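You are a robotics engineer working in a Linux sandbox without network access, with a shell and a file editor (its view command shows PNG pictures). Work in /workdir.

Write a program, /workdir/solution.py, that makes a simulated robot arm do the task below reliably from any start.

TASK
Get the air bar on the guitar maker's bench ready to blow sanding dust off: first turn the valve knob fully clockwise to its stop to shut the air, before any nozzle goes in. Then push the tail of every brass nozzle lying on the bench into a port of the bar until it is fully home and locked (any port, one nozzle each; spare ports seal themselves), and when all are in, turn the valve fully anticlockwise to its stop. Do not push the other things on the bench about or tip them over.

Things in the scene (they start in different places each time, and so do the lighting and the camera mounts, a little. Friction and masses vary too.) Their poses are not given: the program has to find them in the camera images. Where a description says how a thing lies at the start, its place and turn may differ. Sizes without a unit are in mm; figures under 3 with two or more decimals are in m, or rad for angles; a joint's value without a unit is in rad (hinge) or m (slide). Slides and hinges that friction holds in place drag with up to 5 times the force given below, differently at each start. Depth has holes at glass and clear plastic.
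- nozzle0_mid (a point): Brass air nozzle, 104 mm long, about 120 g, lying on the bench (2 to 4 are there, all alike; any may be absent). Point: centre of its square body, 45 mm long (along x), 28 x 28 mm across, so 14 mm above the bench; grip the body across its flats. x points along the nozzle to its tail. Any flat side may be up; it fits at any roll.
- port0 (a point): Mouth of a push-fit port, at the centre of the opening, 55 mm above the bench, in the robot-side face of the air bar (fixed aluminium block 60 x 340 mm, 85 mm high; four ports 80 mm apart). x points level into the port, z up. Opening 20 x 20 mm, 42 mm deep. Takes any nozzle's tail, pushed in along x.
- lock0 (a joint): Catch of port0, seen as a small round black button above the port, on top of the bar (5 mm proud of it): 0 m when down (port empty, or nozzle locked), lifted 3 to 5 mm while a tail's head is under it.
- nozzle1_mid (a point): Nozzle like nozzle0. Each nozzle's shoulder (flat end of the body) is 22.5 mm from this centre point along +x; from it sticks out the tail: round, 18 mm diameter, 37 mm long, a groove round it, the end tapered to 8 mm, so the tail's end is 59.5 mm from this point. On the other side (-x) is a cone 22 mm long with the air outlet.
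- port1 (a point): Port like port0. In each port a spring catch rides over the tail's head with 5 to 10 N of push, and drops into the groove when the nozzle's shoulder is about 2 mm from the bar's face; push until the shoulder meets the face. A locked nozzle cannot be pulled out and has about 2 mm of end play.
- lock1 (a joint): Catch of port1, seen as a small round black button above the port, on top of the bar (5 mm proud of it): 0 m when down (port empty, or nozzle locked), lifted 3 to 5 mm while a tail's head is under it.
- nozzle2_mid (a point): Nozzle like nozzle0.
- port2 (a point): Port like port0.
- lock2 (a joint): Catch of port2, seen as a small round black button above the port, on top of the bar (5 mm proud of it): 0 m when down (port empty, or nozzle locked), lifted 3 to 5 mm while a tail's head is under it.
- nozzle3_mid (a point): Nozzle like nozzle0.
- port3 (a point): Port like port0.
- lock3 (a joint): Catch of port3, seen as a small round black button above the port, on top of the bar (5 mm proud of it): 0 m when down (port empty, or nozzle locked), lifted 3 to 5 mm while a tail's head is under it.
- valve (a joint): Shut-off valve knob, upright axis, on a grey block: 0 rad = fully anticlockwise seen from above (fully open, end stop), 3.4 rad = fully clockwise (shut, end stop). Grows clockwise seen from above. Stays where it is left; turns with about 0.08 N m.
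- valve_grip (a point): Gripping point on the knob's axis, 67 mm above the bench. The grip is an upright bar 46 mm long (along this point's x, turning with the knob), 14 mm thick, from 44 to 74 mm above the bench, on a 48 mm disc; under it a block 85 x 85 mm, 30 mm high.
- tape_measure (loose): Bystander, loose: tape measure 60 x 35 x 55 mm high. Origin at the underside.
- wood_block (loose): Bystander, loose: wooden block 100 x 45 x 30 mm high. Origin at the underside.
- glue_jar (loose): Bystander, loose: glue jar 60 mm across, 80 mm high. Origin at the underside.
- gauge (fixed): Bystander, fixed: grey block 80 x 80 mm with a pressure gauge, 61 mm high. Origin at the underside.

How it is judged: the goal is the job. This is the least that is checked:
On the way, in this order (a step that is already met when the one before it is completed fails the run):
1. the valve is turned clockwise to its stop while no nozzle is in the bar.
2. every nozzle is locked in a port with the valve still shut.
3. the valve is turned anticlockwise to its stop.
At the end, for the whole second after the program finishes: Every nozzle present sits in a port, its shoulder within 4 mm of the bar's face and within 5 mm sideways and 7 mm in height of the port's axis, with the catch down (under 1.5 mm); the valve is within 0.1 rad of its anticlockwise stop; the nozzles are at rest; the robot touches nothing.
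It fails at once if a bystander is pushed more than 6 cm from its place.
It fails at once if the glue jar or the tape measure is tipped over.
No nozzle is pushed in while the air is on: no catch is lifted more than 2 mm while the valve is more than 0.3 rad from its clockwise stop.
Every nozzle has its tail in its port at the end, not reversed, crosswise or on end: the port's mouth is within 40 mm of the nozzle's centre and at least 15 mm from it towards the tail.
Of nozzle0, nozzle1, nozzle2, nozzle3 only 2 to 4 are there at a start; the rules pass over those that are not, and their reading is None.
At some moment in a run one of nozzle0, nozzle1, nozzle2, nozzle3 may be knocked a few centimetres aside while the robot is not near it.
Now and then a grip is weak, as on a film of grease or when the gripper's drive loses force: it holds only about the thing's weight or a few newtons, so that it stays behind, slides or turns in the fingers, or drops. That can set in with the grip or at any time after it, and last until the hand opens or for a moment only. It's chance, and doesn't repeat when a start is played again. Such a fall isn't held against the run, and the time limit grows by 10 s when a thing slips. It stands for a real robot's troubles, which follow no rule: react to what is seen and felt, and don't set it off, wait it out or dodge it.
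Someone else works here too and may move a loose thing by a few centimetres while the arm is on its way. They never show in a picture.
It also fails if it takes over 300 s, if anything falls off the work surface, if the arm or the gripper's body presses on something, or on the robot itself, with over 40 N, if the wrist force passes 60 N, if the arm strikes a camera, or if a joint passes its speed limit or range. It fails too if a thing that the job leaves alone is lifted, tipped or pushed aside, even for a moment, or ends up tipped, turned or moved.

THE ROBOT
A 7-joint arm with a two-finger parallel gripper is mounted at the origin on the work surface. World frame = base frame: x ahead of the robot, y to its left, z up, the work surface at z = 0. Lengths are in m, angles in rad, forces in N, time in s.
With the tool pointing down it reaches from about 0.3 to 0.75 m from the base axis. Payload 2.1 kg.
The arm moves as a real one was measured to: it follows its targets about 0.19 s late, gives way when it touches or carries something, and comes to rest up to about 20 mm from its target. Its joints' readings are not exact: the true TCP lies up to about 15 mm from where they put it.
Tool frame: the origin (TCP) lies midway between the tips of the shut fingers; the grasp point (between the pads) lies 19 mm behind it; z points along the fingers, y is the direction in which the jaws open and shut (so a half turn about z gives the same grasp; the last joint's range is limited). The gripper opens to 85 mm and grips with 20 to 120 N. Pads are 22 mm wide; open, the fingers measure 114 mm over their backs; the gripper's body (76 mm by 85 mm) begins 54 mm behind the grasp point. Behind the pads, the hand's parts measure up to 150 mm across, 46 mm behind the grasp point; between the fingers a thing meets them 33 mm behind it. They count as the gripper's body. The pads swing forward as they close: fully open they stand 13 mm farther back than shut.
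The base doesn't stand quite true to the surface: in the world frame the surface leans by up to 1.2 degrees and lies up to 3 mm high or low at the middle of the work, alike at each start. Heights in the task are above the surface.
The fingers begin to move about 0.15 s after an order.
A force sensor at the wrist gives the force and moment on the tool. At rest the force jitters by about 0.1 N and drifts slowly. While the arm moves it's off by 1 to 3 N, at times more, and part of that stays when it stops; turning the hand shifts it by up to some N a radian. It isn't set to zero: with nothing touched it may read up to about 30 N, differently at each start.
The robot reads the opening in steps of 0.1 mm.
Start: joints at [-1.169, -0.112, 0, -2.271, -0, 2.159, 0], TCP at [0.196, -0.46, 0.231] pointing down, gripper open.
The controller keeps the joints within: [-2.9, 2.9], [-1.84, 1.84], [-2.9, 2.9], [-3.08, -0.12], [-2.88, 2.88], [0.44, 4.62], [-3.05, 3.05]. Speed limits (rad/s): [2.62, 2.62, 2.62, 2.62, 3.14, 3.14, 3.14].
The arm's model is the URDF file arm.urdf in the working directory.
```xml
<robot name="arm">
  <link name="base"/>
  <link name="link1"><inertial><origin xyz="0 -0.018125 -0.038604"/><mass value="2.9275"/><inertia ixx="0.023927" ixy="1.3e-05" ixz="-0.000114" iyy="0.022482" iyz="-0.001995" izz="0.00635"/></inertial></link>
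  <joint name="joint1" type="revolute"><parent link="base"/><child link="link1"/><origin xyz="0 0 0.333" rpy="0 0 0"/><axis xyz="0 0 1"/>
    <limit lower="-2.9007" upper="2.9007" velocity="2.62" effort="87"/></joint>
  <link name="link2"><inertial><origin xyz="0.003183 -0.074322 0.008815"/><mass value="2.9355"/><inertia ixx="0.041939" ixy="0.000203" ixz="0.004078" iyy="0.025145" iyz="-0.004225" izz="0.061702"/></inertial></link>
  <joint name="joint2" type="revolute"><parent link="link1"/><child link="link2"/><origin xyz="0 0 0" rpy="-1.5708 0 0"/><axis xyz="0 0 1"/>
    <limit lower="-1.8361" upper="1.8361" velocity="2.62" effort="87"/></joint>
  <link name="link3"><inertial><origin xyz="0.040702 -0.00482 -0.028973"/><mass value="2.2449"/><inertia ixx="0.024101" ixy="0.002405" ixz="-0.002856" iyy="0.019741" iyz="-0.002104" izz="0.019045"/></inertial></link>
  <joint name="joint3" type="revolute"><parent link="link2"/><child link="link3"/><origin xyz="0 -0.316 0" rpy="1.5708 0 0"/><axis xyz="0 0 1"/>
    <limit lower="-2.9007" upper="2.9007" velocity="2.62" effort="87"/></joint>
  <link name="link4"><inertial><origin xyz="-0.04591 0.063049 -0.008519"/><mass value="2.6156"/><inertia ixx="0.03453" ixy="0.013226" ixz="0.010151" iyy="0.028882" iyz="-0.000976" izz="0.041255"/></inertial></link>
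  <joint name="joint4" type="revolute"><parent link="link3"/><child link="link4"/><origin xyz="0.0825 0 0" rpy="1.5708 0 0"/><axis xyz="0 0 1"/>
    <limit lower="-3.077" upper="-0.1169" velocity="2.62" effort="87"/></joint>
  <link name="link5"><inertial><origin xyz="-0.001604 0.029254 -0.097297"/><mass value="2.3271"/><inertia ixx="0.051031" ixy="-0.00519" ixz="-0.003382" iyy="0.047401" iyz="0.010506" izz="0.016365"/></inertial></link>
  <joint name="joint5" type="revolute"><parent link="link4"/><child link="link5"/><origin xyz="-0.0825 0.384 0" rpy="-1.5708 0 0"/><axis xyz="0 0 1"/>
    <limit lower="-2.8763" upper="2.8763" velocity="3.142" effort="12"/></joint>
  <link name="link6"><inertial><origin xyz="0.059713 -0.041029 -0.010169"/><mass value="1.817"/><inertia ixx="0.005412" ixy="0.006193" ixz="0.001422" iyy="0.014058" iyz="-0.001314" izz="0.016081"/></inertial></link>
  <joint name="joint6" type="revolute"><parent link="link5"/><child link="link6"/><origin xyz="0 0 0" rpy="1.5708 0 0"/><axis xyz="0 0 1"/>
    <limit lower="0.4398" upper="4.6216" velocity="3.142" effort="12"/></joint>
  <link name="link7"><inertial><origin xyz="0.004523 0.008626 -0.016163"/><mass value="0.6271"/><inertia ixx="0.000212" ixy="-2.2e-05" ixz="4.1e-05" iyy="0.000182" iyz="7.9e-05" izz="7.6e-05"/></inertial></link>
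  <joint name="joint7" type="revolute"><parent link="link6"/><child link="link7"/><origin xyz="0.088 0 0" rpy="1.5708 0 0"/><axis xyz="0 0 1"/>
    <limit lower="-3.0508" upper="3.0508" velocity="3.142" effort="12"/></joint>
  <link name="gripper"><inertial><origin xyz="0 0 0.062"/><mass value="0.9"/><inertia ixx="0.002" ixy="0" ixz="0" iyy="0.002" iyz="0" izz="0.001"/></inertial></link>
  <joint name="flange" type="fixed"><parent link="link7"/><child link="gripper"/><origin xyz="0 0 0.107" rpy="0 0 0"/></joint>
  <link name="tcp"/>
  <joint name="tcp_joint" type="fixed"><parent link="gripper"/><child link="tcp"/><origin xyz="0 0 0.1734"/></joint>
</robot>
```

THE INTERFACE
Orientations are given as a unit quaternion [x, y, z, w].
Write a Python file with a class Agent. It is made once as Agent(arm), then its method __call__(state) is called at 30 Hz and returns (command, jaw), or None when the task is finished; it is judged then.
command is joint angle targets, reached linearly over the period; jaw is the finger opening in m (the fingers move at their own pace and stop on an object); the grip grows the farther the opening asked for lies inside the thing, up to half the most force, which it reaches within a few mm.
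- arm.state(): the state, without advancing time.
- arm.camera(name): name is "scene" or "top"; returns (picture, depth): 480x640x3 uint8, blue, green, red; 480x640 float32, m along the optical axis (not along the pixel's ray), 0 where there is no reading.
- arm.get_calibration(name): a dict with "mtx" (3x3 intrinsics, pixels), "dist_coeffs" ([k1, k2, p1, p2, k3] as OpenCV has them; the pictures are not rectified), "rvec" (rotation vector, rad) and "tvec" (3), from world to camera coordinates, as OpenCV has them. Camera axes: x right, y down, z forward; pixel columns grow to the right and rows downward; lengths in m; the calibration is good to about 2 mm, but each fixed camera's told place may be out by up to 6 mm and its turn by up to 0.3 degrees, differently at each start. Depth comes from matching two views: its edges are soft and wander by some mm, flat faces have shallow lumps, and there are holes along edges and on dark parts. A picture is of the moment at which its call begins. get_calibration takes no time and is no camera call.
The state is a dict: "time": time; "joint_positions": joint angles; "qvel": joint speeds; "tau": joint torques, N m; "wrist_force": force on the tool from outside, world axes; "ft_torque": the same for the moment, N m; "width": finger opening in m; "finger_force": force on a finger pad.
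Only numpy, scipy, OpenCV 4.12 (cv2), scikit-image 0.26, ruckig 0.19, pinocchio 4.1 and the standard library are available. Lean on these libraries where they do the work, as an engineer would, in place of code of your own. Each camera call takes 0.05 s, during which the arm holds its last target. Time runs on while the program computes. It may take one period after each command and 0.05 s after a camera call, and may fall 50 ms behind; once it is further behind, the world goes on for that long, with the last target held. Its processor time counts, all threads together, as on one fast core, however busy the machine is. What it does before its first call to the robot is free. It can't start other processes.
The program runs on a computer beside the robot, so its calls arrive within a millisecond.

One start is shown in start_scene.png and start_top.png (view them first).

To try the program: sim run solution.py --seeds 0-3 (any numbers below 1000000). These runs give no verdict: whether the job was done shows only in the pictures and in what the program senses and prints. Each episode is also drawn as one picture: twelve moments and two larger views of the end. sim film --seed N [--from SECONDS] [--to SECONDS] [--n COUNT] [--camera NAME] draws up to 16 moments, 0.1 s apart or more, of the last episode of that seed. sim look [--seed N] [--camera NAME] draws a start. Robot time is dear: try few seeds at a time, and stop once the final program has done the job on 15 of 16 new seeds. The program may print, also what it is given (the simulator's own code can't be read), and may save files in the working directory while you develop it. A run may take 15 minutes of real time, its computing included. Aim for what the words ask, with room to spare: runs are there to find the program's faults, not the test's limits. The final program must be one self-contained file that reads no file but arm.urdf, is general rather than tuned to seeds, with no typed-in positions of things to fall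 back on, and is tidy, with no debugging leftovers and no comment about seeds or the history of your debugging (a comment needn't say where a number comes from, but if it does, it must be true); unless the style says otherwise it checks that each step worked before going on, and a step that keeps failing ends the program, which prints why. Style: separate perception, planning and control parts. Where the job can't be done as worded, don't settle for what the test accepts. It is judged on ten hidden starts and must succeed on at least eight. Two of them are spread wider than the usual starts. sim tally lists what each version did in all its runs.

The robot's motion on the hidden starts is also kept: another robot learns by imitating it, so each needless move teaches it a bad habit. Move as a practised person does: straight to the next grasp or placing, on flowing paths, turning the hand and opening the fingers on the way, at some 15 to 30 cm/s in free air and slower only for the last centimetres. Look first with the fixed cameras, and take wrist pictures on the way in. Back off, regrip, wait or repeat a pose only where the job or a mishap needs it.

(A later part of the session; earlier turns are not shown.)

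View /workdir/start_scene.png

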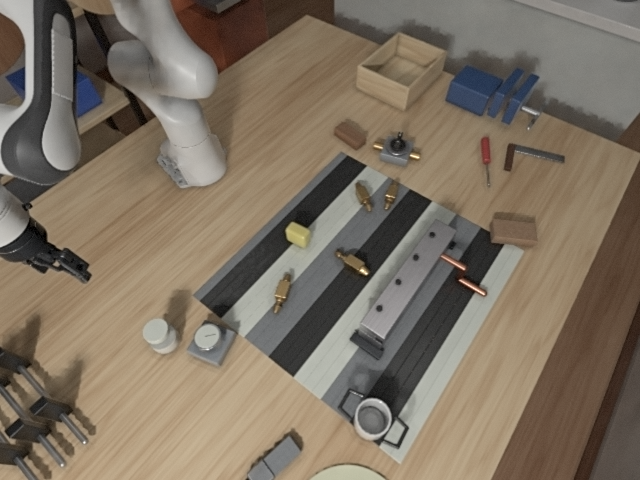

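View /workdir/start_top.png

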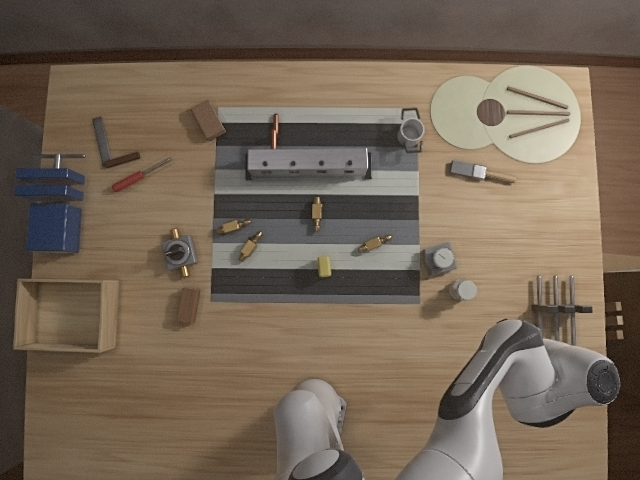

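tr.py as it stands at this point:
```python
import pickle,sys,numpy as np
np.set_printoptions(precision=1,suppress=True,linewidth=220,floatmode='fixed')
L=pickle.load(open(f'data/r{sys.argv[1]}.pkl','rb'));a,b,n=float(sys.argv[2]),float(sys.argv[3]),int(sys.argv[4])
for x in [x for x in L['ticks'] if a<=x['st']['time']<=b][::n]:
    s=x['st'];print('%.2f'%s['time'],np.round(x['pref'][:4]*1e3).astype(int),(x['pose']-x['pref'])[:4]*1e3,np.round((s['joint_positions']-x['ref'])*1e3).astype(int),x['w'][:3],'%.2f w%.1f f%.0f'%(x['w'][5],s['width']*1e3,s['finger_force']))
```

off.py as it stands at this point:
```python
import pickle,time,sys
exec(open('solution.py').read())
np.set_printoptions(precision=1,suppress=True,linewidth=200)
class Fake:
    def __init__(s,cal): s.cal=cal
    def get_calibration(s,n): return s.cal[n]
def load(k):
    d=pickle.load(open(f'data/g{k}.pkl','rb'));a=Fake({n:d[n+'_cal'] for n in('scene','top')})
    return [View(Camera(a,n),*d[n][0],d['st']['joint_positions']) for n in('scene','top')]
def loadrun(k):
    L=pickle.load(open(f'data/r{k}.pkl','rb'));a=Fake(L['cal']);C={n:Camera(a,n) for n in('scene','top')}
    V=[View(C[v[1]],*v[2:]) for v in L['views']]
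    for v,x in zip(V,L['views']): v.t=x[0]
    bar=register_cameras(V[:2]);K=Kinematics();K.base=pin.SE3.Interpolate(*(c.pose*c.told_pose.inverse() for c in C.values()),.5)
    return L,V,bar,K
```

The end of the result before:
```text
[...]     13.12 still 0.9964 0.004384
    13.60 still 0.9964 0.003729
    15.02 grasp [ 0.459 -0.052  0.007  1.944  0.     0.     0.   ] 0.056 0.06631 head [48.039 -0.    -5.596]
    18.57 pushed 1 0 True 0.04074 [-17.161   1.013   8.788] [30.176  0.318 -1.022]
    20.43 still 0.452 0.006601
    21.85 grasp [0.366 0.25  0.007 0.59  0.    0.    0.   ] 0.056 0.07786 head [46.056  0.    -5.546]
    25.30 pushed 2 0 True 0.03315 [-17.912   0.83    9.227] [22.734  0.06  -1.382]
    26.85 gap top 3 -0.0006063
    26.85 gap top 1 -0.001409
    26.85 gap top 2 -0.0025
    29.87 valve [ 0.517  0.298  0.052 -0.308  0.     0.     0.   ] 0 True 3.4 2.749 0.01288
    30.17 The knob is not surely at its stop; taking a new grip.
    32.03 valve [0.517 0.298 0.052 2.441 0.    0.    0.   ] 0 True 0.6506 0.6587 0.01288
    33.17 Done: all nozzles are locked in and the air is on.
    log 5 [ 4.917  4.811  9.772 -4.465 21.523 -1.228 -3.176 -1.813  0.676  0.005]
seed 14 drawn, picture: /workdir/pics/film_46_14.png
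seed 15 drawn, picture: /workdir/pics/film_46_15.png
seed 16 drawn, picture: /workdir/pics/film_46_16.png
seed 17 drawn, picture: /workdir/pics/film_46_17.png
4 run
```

```bash
cd /workdir; echo S15; python3 tr.py 4 13.4 17 3; echo S17; python3 tr.py 5 29.4 30.3 2; echo S14;  python3 tr.py 7 32.4 36.9 4; sim film --seed 14 --from 31.5 --to 37.5 --n 8; python3 - <<'E'
import pickle,numpy as np
for k in (4,5,6,7):
    t=np.array([x['st']['time'] for x in pickle.load(open(f'data/r{k}.pkl','rb'))['ticks']]);d=np.diff(t);print(t[0],[(round(t[i],1),round(d[i],2)) for i in np.where(d>.09)[0]])
E
```

View /workdir/pics/film_46_14.png

```text
S15
13.41 [ 531  145   49 -148] [-3.7  1.0  1.8 -5.2] [  3 -11   0 -13   1   2   8] [-0.7  0.7 -0.2] 0.01 w26.7 f61
13.51 [ 537  144   49 -148] [-7.2  1.6 -0.7 -4.2] [  6 -14   0 -25   1  12  10] [-0.2  0.5 -0.3] 0.01 w26.7 f61
13.61 [ 543  144   49 -148] [-6.2  1.5  1.0 -3.6] [  5 -16   0 -24   1  11   8] [ 0.4 -0.6  0.5] 0.00 w26.7 f61
13.71 [ 549  143   49 -148] [-4.3  0.6  2.3 -4.0] [  3 -16   0 -19   1   8   6] [ 0.9 -1.0  0.0] -0.00 w26.7 f61
13.81 [ 555  142   49 -148] [-3.5 -0.1  1.9 -4.5] [  1 -13   0 -17   2   7   4] [ 1.2 -0.9  1.5] -0.00 w26.7 f61
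13.91 [ 561  141   49 -148] [-3.9  0.1  0.3 -4.7] [  2 -10   0 -17   2   9   5] [0.5 0.2 1.1] 0.00 w26.7 f61
14.01 [ 566  140   49 -148] [-5.1  1.1 -1.2 -4.2] [  4  -9   0 -19   2  11   6] [-3.5  0.4  7.0] -0.03 w26.7 f62
14.11 [ 572  139   50 -148] [-7.7  2.5  0.2 -2.8] [  7 -15   0 -22   2   4   8] [-0.5  0.2  1.8] 0.01 w26.7 f62
14.21 [ 578  138   50 -148] [-6.8  2.2  2.2 -3.0] [  6 -19   0 -24   2   6   7] [-1.0  0.2 -0.6] -0.01 w26.7 f61
14.31 [ 584  137   50 -148] [-9.2  0.7 -0.0 -1.8] [  4 -17   0 -27   2   3   5] [-8.3  0.8 13.8] -0.00 w26.7 f63
14.41 [ 590  136   51 -148] [-14.2   1.5   0.0  -1.0] [  7 -23   0 -33   2  -9   7] [-7.1  0.5  4.5] -0.05 w26.7 f62
14.51 [ 596  135   51 -148] [-18.1   2.5  -0.1  -1.5] [ 10 -28   0 -41   3 -12  10] [-8.6  0.9  4.6] -0.04 w26.7 f62
14.61 [ 602  135   51 -148] [-16.6   2.8  -0.5  -1.5] [ 10 -27   0 -43   3  -3  10] [-4.0  0.5  1.3] -0.01 w26.7 f61
14.71 [ 589  137   51 -150] [ 1.7 -0.6 -0.2  0.6] [ -5  17   3  35   3 -43  -6] [-14.7   1.8  11.2] -0.11 w26.7 f63
14.81 [ 589  137   51 -150] [1.2 0.2 0.3 1.9] [ -5  12   4  27   3 -33  -6] [ 0.1 -0.3  2.1] -0.00 w28.2 f3
14.91 [ 589  137   51 -150] [ 2.2  1.8 -0.3  3.1] [-3  3  4  1  2 10 -4] [ 0.5 -0.4  2.5] -0.01 w42.4 f0
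15.01 [ 588  137   51 -150] [ 1.2  2.1 -0.5  3.7] [-2 -1  4 -6  1 16 -3] [ 0.3 -0.3  2.4] -0.01 w44.0 f0
15.11 [ 585  137   50 -149] [3.5 1.3 0.9 3.4] [-4  3  4  7  1  4 -5] [ 1.4 -0.4  2.2] 0.00 w44.0 f0
15.21 [ 579  138   50 -149] [7.7 0.6 3.2 1.4] [-6  9  4 23  1 -7 -5] [ 2.2 -0.6  2.6] 0.01 w44.0 f0
15.31 [ 573  139   49 -149] [ 7.9  0.2  3.6 -1.2] [ -7  10   4  27   1 -14  -3] [ 1.7 -0.5  3.1] -0.00 w44.0 f0
15.41 [ 569  140   49 -148] [ 5.1  0.6  2.2 -1.1] [ -5   7   3  18   1 -10  -1] [ 1.1 -0.1  3.5] -0.02 w44.0 f0
15.51 [ 567  140   49 -148] [1.6 1.2 0.4 1.6] [-2  3  3  6  1 -2 -2] [0.4 0.4 2.5] -0.01 w44.0 f0
15.61 [ 567  140   49 -148] [-0.4  0.8 -0.7  2.0] [-1  1  3  0  1  0 -2] [0.6 0.1 2.3] -0.01 w44.0 f0
15.71 [ 567  140   49 -148] [-0.2  0.1 -0.6  0.9] [-1  1  1  0  1  0 -2] [ 0.7 -0.1 -0.0] 0.01 w44.0 f0
15.81 [ 567  140   49 -148] [-0.1 -0.2 -0.6  0.5] [-1  1  1  0  1  0 -2] [ 0.3 -0.1 -0.1] -0.00 w44.0 f0
15.91 [ 567  140   49 -148] [-0.1 -0.2 -0.6  0.5] [-1  1  1  0  1  0 -2] [ 0.3  0.1 -0.0] 0.01 w38.1 f0
16.01 [ 567  140   49 -148] [-0.1 -0.1 -0.4  0.6] [-1  1  1  0  1  0 -2] [-2.0 -1.4  2.1] -0.09 w26.3 f62
16.11 [ 568  140   49 -148] [-1.3  0.1 -0.2  0.6] [ 0 -2  1 -4  1  2 -1] [-1.9 -0.6  0.6] -0.06 w26.3 f61
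16.21 [ 573  139   49 -148] [-6.3  0.8 -0.0  0.5] [  3 -13   1 -22   1   8   2] [-1.9 -0.0 -0.5] -0.04 w26.3 f61
16.31 [ 579  138   49 -148] [-12.0   1.6   0.3   0.3] [  6 -22   1 -34   1   2   6] [-5.7  1.4  1.2] -0.07 w26.3 f61
16.41 [ 585  137   49 -148] [-17.5   2.5   0.8   0.0] [ 10 -29   1 -39   1 -13   9] [-10.1   2.3   3.2] -0.14 w26.3 f62
16.51 [ 591  136   49 -148] [-23.1   3.3   0.8  -0.3] [ 13 -35   1 -47   2 -24  13] [-15.9   2.8   6.5] -0.21 w26.3 f62
16.61 [ 567  140   51 -148] [ 1.4 -0.2 -0.8 -0.1] [ -2  26   1  51   1 -66  -2] [-20.9   2.6   9.9] -0.29 w26.3 f62
16.71 [ 562  141   52 -148] [ 5.5 -0.3 -2.1 -0.3] [ -5  29   2  47   0 -43  -3] [-1.0 -0.2 -0.1] -0.05 w26.3 f61
16.81 [ 556  141   52 -148] [10.8 -0.7 -2.3 -2.8] [-6 22  1 24 -1 12 -2] [ 7.3 -1.0 -6.0] 0.01 w26.3 f61
16.91 [ 566  141   49 -151] [0.0 0.0 0.0 0.0] [  1 -15  -1 -36  -1  54   1] [13.4 -0.8 -8.8] 0.09 w26.3 f60
S17
29.40 [ 517  294   52 1797] [   1.8   -1.5    0.4 -197.0] [ -1   1  -2   2   0   0 194] [ 5.0 -4.5 -2.3] -0.58 w12.9 f62
29.47 [ 517  294   52 1918] [   1.9   -1.3    0.4 -197.0] [ -1   1  -2   2   0   1 194] [ 6.0 -2.9 -3.3] -0.62 w12.9 f62
29.53 [ 518  294   52 2037] [   2.0   -1.0    0.4 -196.9] [ -1   1  -2   1   0   3 194] [ 7.2 -2.2 -3.5] -0.66 w12.9 f62
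29.60 [ 518  293   52 2157] [   2.1   -0.8    0.4 -196.9] [  0   0  -2   1   0   4 194] [ 8.2 -2.2 -5.2] -0.71 w12.9 f61
29.67 [ 518  293   52 2278] [   2.2   -0.5    0.4 -196.8] [  0   1  -2   1   0   5 195] [ 7.5 -3.0 -3.2] -0.74 w12.9 f62
29.73 [ 519  293   52 2397] [   2.3   -0.3    0.4 -196.5] [  0   1  -2   1   0   5 195] [ 7.3 -1.1 -3.6] -0.77 w12.9 f62
29.80 [ 519  293   52 2517] [   2.3   -0.1    0.4 -196.3] [  1   1  -2   2   0   5 195] [ 7.6 -0.7 -4.0] -0.79 w12.9 f61
29.87 [ 521  293   52 2441] [0.0 0.0 0.0 0.0] [ 2 -3 -2 -7  0 10  0] [ 7.1 -0.0 -3.1] -0.84 w12.9 f62
29.93 [ 521  293   52 2441] [  0.2   0.3   0.0 118.6] [   2   -2   -2   -6    0   10 -118] [ 5.7  0.6 -3.9] -0.85 w12.9 f62
30.00 [ 521  293   52 2441] [  0.6   0.4   0.0 127.1] [   2   -2   -2   -4    3    9 -129] [ 0.9  0.5 -0.7] -0.04 w12.9 f62
30.07 [ 521  293   52 2441] [-0.3  0.3 -0.3 51.0] [  2  -1  -1  -3   3   5 -53] [ 1.5 -1.2  0.8] -0.42 w18.8 f0
30.13 [ 521  293   52 2441] [-1.8  0.6 -0.5 -1.1] [ 2 -1  0 -3  3  0  1] [ 1.7 -1.5  1.2] -0.40 w28.6 f0
30.20 [ 521  294   52 2441] [ -2.2   1.3  -0.5 -20.1] [ 1 -1  2 -2  3 -1 21] [ 1.5 -1.3  0.8] -0.41 w37.4 f0
30.27 [ 519  296   52 2441] [ -0.4  -0.6  -0.3 -18.7] [-3  0  2  0  3 -3 15] [ 1.5 -1.7  0.7] -0.41 w38.0 f0
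S14
32.40 [ 503  -57  115 -936] [  -9.3  -16.0   -0.5 -206.8] [-36 -46   0 -76  32  75 141] [ 0.7  0.6 -0.8] -0.06 w30.1 f53
32.53 [ 519  -35  115 -683] [  -8.7  -15.0   -0.4 -204.6] [-39 -49   0 -80  43  74 132] [ 0.7 -0.7 -1.1] -0.11 w30.1 f53
32.67 [ 534  -12  115 -429] [  -9.3  -14.7   -1.0 -203.5] [-43 -50   0 -83  50  71 126] [ 0.7 -0.7 -1.2] -0.12 w30.1 f53
32.85 [555  18 113 -95] [  -9.3  -13.2   -0.1 -198.6] [-45 -47   0 -77  56  56 123] [ 2.3  0.1 -3.4] -0.12 w30.1 f53
32.98 [565  32 102  63] [  -7.3   -9.4    7.9 -142.0] [-34 -45   0 -50  45  20  86] [ 3.5 -0.1 -1.0] -0.17 w30.1 f53
33.12 [568  36  83 116] [ -3.5  -2.7  15.3 -33.0] [-11 -34   0 -11  16 -22  15] [ 2.8  0.3 -0.4] -0.19 w30.1 f53
33.25 [568  37  68 118] [-0.9  2.7 11.3  1.8] [  4 -19   0   2   3 -22   0] [-0.5 -0.4 -0.9] -0.00 w30.1 f53
33.38 [572  37  63 118] [-3.5  2.7  2.4  2.8] [  4 -14   0 -17   3   5   0] [-0.6 -0.1 -0.2] 0.01 w30.1 f53
33.52 [580  38  63 118] [-6.7  1.0  0.1  0.9] [  1 -21   0 -35   3  18  -1] [ 0.1 -0.1  0.4] 0.00 w30.1 f53
33.65 [588  39  63 118] [-5.7  0.3  1.2  0.1] [  0 -21   0 -32   3  15  -1] [1.2 0.1 1.0] 0.01 w30.1 f53
33.78 [596  40  61 118] [-7.9 -0.3  2.4 -0.1] [  1  11   0  27   1 -61   0] [-3.7  0.3  2.3] -0.09 w30.1 f52
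33.92 [604  41  54 118] [-15.6  -0.9   4.2   0.3] [   3   54    0  124   -5 -217    5] [-4.0 -0.3  1.5] -0.08 w30.1 f53
34.05 [612  42  50 118] [-22.5  -1.1   0.4  -4.9] [   2    4    0   32   -3 -134    9] [-14.9   0.2   3.0] -0.17 w30.1 f54
34.18 [588  41  47 111] [ 1.4  0.3 -2.7  0.0] [   1   42    0   79    1 -102   -1] [-18.2   1.0   3.5] -0.15 w30.1 f55
34.32 [581  41  47 111] [ 7.4  1.3 -7.4  0.5] [  1  41   0  52   1 -30   0] [ 0.3 -0.0 -0.1] -0.04 w30.1 f53
34.45 [580  42  42 112] [0.0 0.0 0.0 0.0] [  0  -6   0 -13   1  20  -1] [ 0.7  0.2 -0.0] -0.03 w30.1 f53
34.58 [580  42  43 112] [-6.4 -0.4  5.6 -0.2] [  0 -32   0 -39   2  20  -1] [-0.7 -0.5  1.4] -0.02 w30.1 f53
34.72 [578  41  47 113] [ 1.1  0.6  3.2 -1.4] [  0 -23   0 -38   4  53  -2] [ 0.9 -0.6  1.4] -0.01 w30.1 f53
34.85 [574  39  55 115] [ 7.7  1.9 -6.7 -2.3] [  0 -10   0 -52   7 111  -2] [ 1.3  0.1 -0.1] -0.00 w30.1 f53
34.98 [571  38  63 117] [  5.4   1.6 -13.9  -0.2] [  0  -5   0 -57   4 115  -2] [ 0.7 -0.2 -0.5] -0.01 w30.1 f53
35.12 [568  37  68 118] [  1.2   0.8 -10.5  -0.1] [  0  -1   0 -35   3  62  -1] [ 1.0  0.1 -0.3] 0.01 w30.1 f53
35.25 [568  37  69 118] [-0.1  0.5 -1.2 -0.9] [ 0 -1  0 -5  4  7 -1] [1.5 0.2 0.8] -0.00 w30.1 f53
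35.38 [571  37  69 118] [-1.0  0.2  2.5 -1.1] [-1 -8  0 -6  4  0 -1] [-0.1 -0.1  0.2] -0.01 w30.1 f53
35.52 [578  38  69 118] [-7.1 -0.5  1.2 -1.0] [ -1 -22   0 -34   3  13  -2] [-0.5  0.1 -0.0] 0.01 w30.1 f53
35.65 [586  39  69 118] [-7.8 -0.5 -0.3 -0.3] [ -1 -21   0 -37   3  15  -2] [ 0.7 -0.0  0.5] 0.01 w30.1 f53
35.78 [594  40  68 118] [-6.3 -0.1 -0.2  0.6] [  0  -1   0  -2   2 -19  -2] [-3.8  0.8  1.5] -0.10 w30.1 f53
35.92 [602  41  62 118] [-13.7  -0.5   3.3   1.4] [   3   56    0  118   -3 -195    2] [-2.9  0.7  0.2] -0.06 w30.1 f53
36.05 [610  42  56 118] [-15.8   0.1   3.3  -0.3] [   4   22    0   71   -5 -162    8] [-4.0  1.2 -2.2] -0.01 w29.4 f54
36.18 [618  43  55 118] [-11.1   0.4  -3.1  -2.0] [  3 -10   0 -22  -3 -10   7] [-5.5  2.3 -3.7] 0.05 w28.2 f58
36.32 [626  44  55 118] [-16.3   0.6  -7.6  -0.3] [  2 -13   1 -40  -2   2   5] [-8.8  2.0  3.7] 0.03 w28.2 f59
36.45 [633  45  55 118] [-19.5  -0.7  -3.3  -1.1] [  1 -25   1 -45  -2 -13   4] [-4.3  0.5 -4.8] -0.01 w28.2 f58
36.58 [641  47  55 118] [-19.4  -0.8  -5.5   0.1] [  0 -21   1 -45  -2  -9   3] [-13.1   0.9   2.9] 0.20 w28.2 f57
36.72 [649  48  55 118] [-27.4  -1.4  -6.4   0.9] [  1 -29   1 -56  -2 -26   2] [-15.7  -0.7   1.9] 0.22 w28.2 f57
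36.85 [622  46  50 119] [-0.3 -0.8 -0.5 -3.0] [  -1   37    1   79   -3 -106    5] [-12.4   1.5   6.7] 0.23 w28.2 f57
picture: /workdir/pics/part_0_14.png
0.0 [(np.float64(0.0), np.float64(0.48))]
0.0 [(np.float64(0.0), np.float64(0.38))]
0.0 [(np.float64(0.0), np.float64(0.23)), (np.float64(28.0), np.float64(0.13))]
0.05 [(np.float64(0.0), np.float64(0.5))]
```

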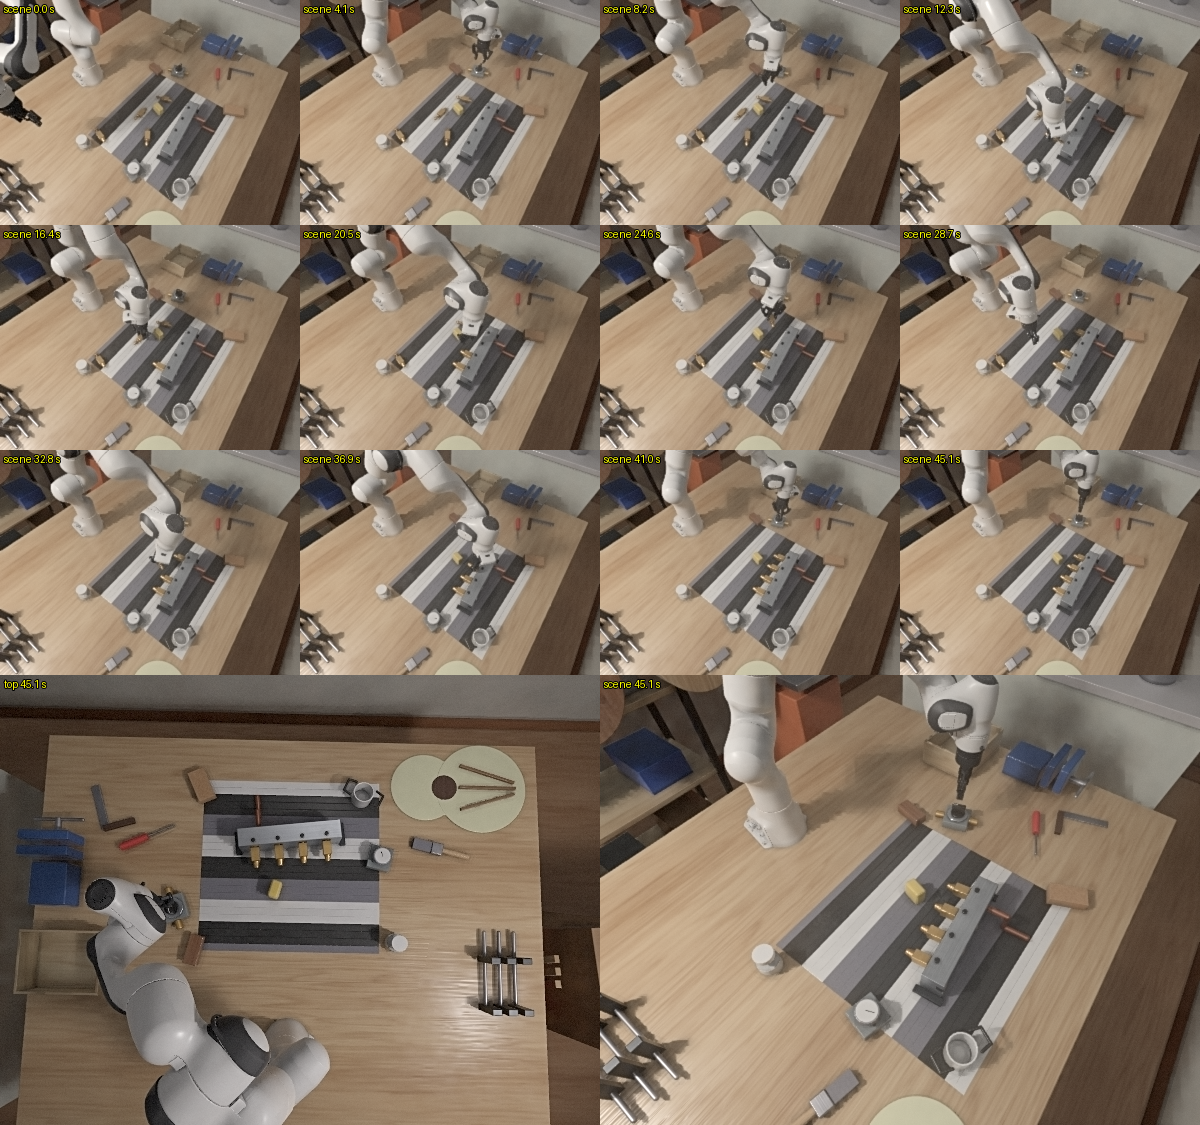

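```bash
cd /workdir; cat > cal.py <<'E'
from off import *
import off,re
np.set_printoptions(precision=1)
NEW=WRIST_RADII.copy();OLD=np.array([37.0, 37.6, 37.8, 37.5, 37.2, 38.8, 43.4, 44.0, 43.9, 44.0, 43.7, 42.1,39.9, 39.7, 41.6, 42.9, 43.2, 43.0, 42.4, 41.4, 40.0, 37.9, 36.3])/1000
runs=[]
for k in map(int,sys.argv[1].split(',')):
    L,V,bar,K=loadrun(k);T=np.array([t['st']['time'] for t in L['ticks']]);tk=lambda t:L['ticks'][abs(T-t).argmin()];ev=[]
    valve=merge_valves(find_valve(V[1]),find_valve(V[0]))
    for v in V[2:]:
        if v.camera.name=='scene' and np.linalg.norm(tk(v.t)['w'][:3])<12: ev.append((v.t+.01,'look',v))
    for m in L['msgs']:
        w=m.split();t=float(w[0]);x=tk(t);q=x['st']['joint_positions']
        if w[1]=='grasp':
            h=np.array(re.findall(r'-?\d+\.?\d*',m.split('[')[-1]),float)/1e3
            if 'tail' in m:h[0]-=.014
            ev.append((t,'grasp',(q,K.tool(q,x['ap'])[0].act(h),h)))
        if w[1]=='pushed' and 'True' in w and float(w[w.index('True')+1])>.025: ev.append((t,'seat',(q,int(w[2]),x['w'][:3])))
        if w[1]=='valve' and 'True' in w:
            Q=[y['st']['joint_positions'] for y in L['ticks'] if t-3<y['st']['time']<t-.1 and y['st']['finger_force']>40 and y['st']['width']<.016]
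            if np.ptp(np.array(Q)[:,6])>1.2:ev.append((t,'valve',Q))
    runs.append((k,sorted(ev,key=lambda e:e[0]),bar,K,valve))
def evaluate(radii,verbose=False,tn=0,pn=1):
    off.WRIST_RADII=radii;S=[];Vv=[]
    for k,ev,bar,K0,valve in runs:
        K=Kinematics();K.base=K0.base
        for t,kind,d in ev:
            if kind=='look':
                s=measure_wrist(d,K.tool(d.joints,K.estimate)[0])
                if s:K.correct(K.sensitivity(d.joints,-.25*UP),s[0],s[1]+np.diag([0,0,0,tn**2,tn**2]))
            if kind=='grasp': tool=K.tool(d[0],K.estimate)[0];head=d[2].copy();head[0]=tool.actInv(d[1])[0];yaw=bearing_of(tool.rotation[:,0]);pos=tool.translation
            if kind=='seat':
                e=turn_z(-bar.yaw)@(K.tool(d[0],K.estimate)[0].act(head)-bar.mouths[d[1]]);S.append([k,pos[0]*1e3,pos[1]*1e3,yaw,(e[0]+.014-.037-.0002*abs(d[2][0]))*1e3,e[1]*1e3,d[1]])
            if kind=='valve':
                t_=[K.tool(q,K.estimate)[0] for q in d];A=np.array([x.rotation[:2,1] for x in t_]);b=np.array([x.rotation[:2,1]@x.translation[:2] for x in t_])
                Vv.append([k,*valve.centre[:2]*1e3,*(np.linalg.lstsq(A,b,rcond=None)[0]-valve.centre[:2])*1e3])
    S=np.array(S);Vv=np.array(Vv)
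    if verbose:print(S);print(Vv)
    l=Vv[:,2]>0
    return 'depth %.1f %.1f lat %.1f %.1f valveL %s valveR %s sd %s'%(S[:,4].mean(),S[:,4].std(),S[:,5].mean(),S[:,5].std(),Vv[l,3:].mean(0),Vv[~l,3:].mean(0),Vv[:,3:].std(0))
if __name__=='__main__':
    print(evaluate(NEW,True))
    for n,r in(('new',NEW),('old',OLD)):
        for a in(-.01,0,.01):
            for b in (-.001,0,.001): print(n,a,b,evaluate(r+b+a*(WRIST_STATIONS-.25)))
    for tn in(.01,.02,.1):print(tn,evaluate(NEW,tn=tn))
E
OMP_NUM_THREADS=1 python3 cal.py 2,3,4,5,6,7
```

```text
[[   2.   527.4  108.7   -0.7   -4.1   -0.3    3. ]
 [   2.   440.7  255.3   -3.1   -0.9   -1.3    2. ]
 [   2.   463.2 -312.9    1.6    2.4   -1.8    0. ]
 [   3.   570.5   22.     2.3    3.4   -0.6    1. ]
 [   3.   528.   220.8   -0.1    0.8   -1.5    3. ]
 [   3.   482.8   82.7   -0.7   -4.1   -1.3    2. ]
 [   3.   464.4 -189.6   -2.3   -1.    -1.2    0. ]
 [   4.   448.4   44.8    1.1   -1.1    0.1    2. ]
 [   5.   500.3  103.6   -1.7   -2.8   -1.1    3. ]
 [   5.   460.3  -51.7    1.9    3.7    0.1    1. ]
 [   5.   367.2  250.9    0.6   -3.8   -0.3    2. ]
 [   6.   384.9 -259.9    1.1   -0.    -0.5    1. ]
 [   6.   456.2   82.1    2.5    1.6    0.3    2. ]
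 [   6.   378.3  283.6   -0.5   -6.6    0.     3. ]
 [   7.   553.8 -112.7   -1.    -4.8   -0.4    0. ]
 [   7.   437.5  -18.4   -1.6   -3.4   -0.1    1. ]
 [   7.   491.9  148.7   -2.7    3.7    1.     3. ]
 [   7.   354.9 -272.8    3.1   -0.8    3.2    2. ]]
[[   2.   407.1  433.1    1.4   -2.8]
 [   2.   407.1  433.1   -0.1   -2.4]
 [   3.   422.4  419.2    1.6   -2.2]
 [   3.   422.4  419.2    1.7   -2.7]
 [   4.   537.2  338.5    4.     0.6]
 [   4.   537.2  338.5    2.2    0.3]
 [   5.   517.1  298.4    2.1   -2. ]
 [   5.   517.1  298.4    1.9   -2.6]
 [   5.   517.1  298.4    1.9   -2.7]
 [   6.   493.2 -269.2    1.9   -1.6]
 [   6.   493.2 -269.2    1.1   -1.8]
 [   7.   427.9  399.5    0.5    0.8]
 [   7.   427.9  399.5   -0.8   -1.2]]
depth -1.0 3.1 lat -0.3 1.1 valveL [ 1.5 -1.5] valveR [ 1.5 -1.7] sd [1.1 1.3]
new -0.01 -0.001 depth -2.7 2.6 lat 0.1 1.2 valveL [-0.2 -2.1] valveR [-0.1 -1.2] sd [1.3 1.6]
new -0.01 0 depth -2.9 2.2 lat 1.2 1.2 valveL [-0.4 -0.5] valveR [-1.  -0.8] sd [1.5 1.8]
new -0.01 0.001 depth -3.1 2.1 lat 2.4 1.3 valveL [-0.7  1.2] valveR [-1.7 -0.6] sd [1.7 2.2]
new 0 -0.001 depth -0.8 3.6 lat -1.5 1.2 valveL [ 1.8 -3.1] valveR [ 2.3 -2.1] sd [1.2 1.2]
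new 0 0 depth -1.0 3.1 lat -0.3 1.1 valveL [ 1.5 -1.5] valveR [ 1.5 -1.7] sd [1.1 1.3]
new 0 0.001 depth -1.3 2.6 lat 0.9 1.0 valveL [1.1 0.1] valveR [ 0.7 -1.4] sd [1.4 1.5]
new 0.01 -0.001 depth 1.0 5.0 lat -2.9 1.5 valveL [ 3.6 -4.2] valveR [ 4.7 -3. ] sd [1.  1.3]
new 0.01 0 depth 0.8 4.3 lat -1.7 1.3 valveL [ 3.3 -2.5] valveR [ 3.9 -2.6] sd [1.  1.1]
new 0.01 0.001 depth 0.5 3.8 lat -0.6 1.2 valveL [ 3. -1.] valveR [ 3.1 -2.3] sd [1.1 1.1]
old -0.01 -0.001 depth -4.6 2.4 lat 2.5 1.5 valveL [-2.1  0.1] valveR [-3.3  0. ] sd [1.8 2.4]
old -0.01 0 depth -4.8 2.6 lat 3.6 1.7 valveL [-2.3  1.8] valveR [-4.1  0.4] sd [2.  2.8]
old -0.01 0.001 depth -5.2 2.9 lat 4.7 1.9 valveL [-2.8  3.2] valveR [-4.9  0.8] sd [2.3 3.1]
old 0 -0.001 depth -2.7 2.4 lat 0.8 1.2 valveL [ 0.  -0.8] valveR [-0.8 -0.9] sd [1.6 1.8]
old 0 0 depth -2.9 2.1 lat 2.0 1.2 valveL [-0.4  0.8] valveR [-1.6 -0.6] sd [1.7 2.2]
old 0 0.001 depth -3.2 2.2 lat 3.1 1.3 valveL [-0.7  2.3] valveR [-2.4 -0.2] sd [2.  2.5]
old 0.01 -0.001 depth -0.8 3.3 lat -0.7 1.0 valveL [ 1.9 -1.8] valveR [ 1.6 -1.9] sd [1.3 1.3]
old 0.01 0 depth -1.1 2.8 lat 0.5 1.0 valveL [ 1.5 -0.2] valveR [ 0.9 -1.5] sd [1.4 1.5]
old 0.01 0.001 depth -1.4 2.5 lat 1.5 1.0 valveL [1.2 1.3] valveR [ 0.  -1.1] sd [1.6 1.8]
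0.01 depth -0.9 3.2 lat -0.6 1.1 valveL [ 1.8 -1.9] valveR [ 1.2 -1.9] sd [1.1 1.2]
0.02 depth -0.9 3.4 lat -1.0 1.1 valveL [ 2.1 -2.5] valveR [ 0.8 -2.4] sd [1.2 1.1]
0.1 depth -0.9 4.1 lat -3.2 1.1 valveL [ 3.2 -4.6] valveR [-0.3 -4.3] sd [1.5 0.9]
```

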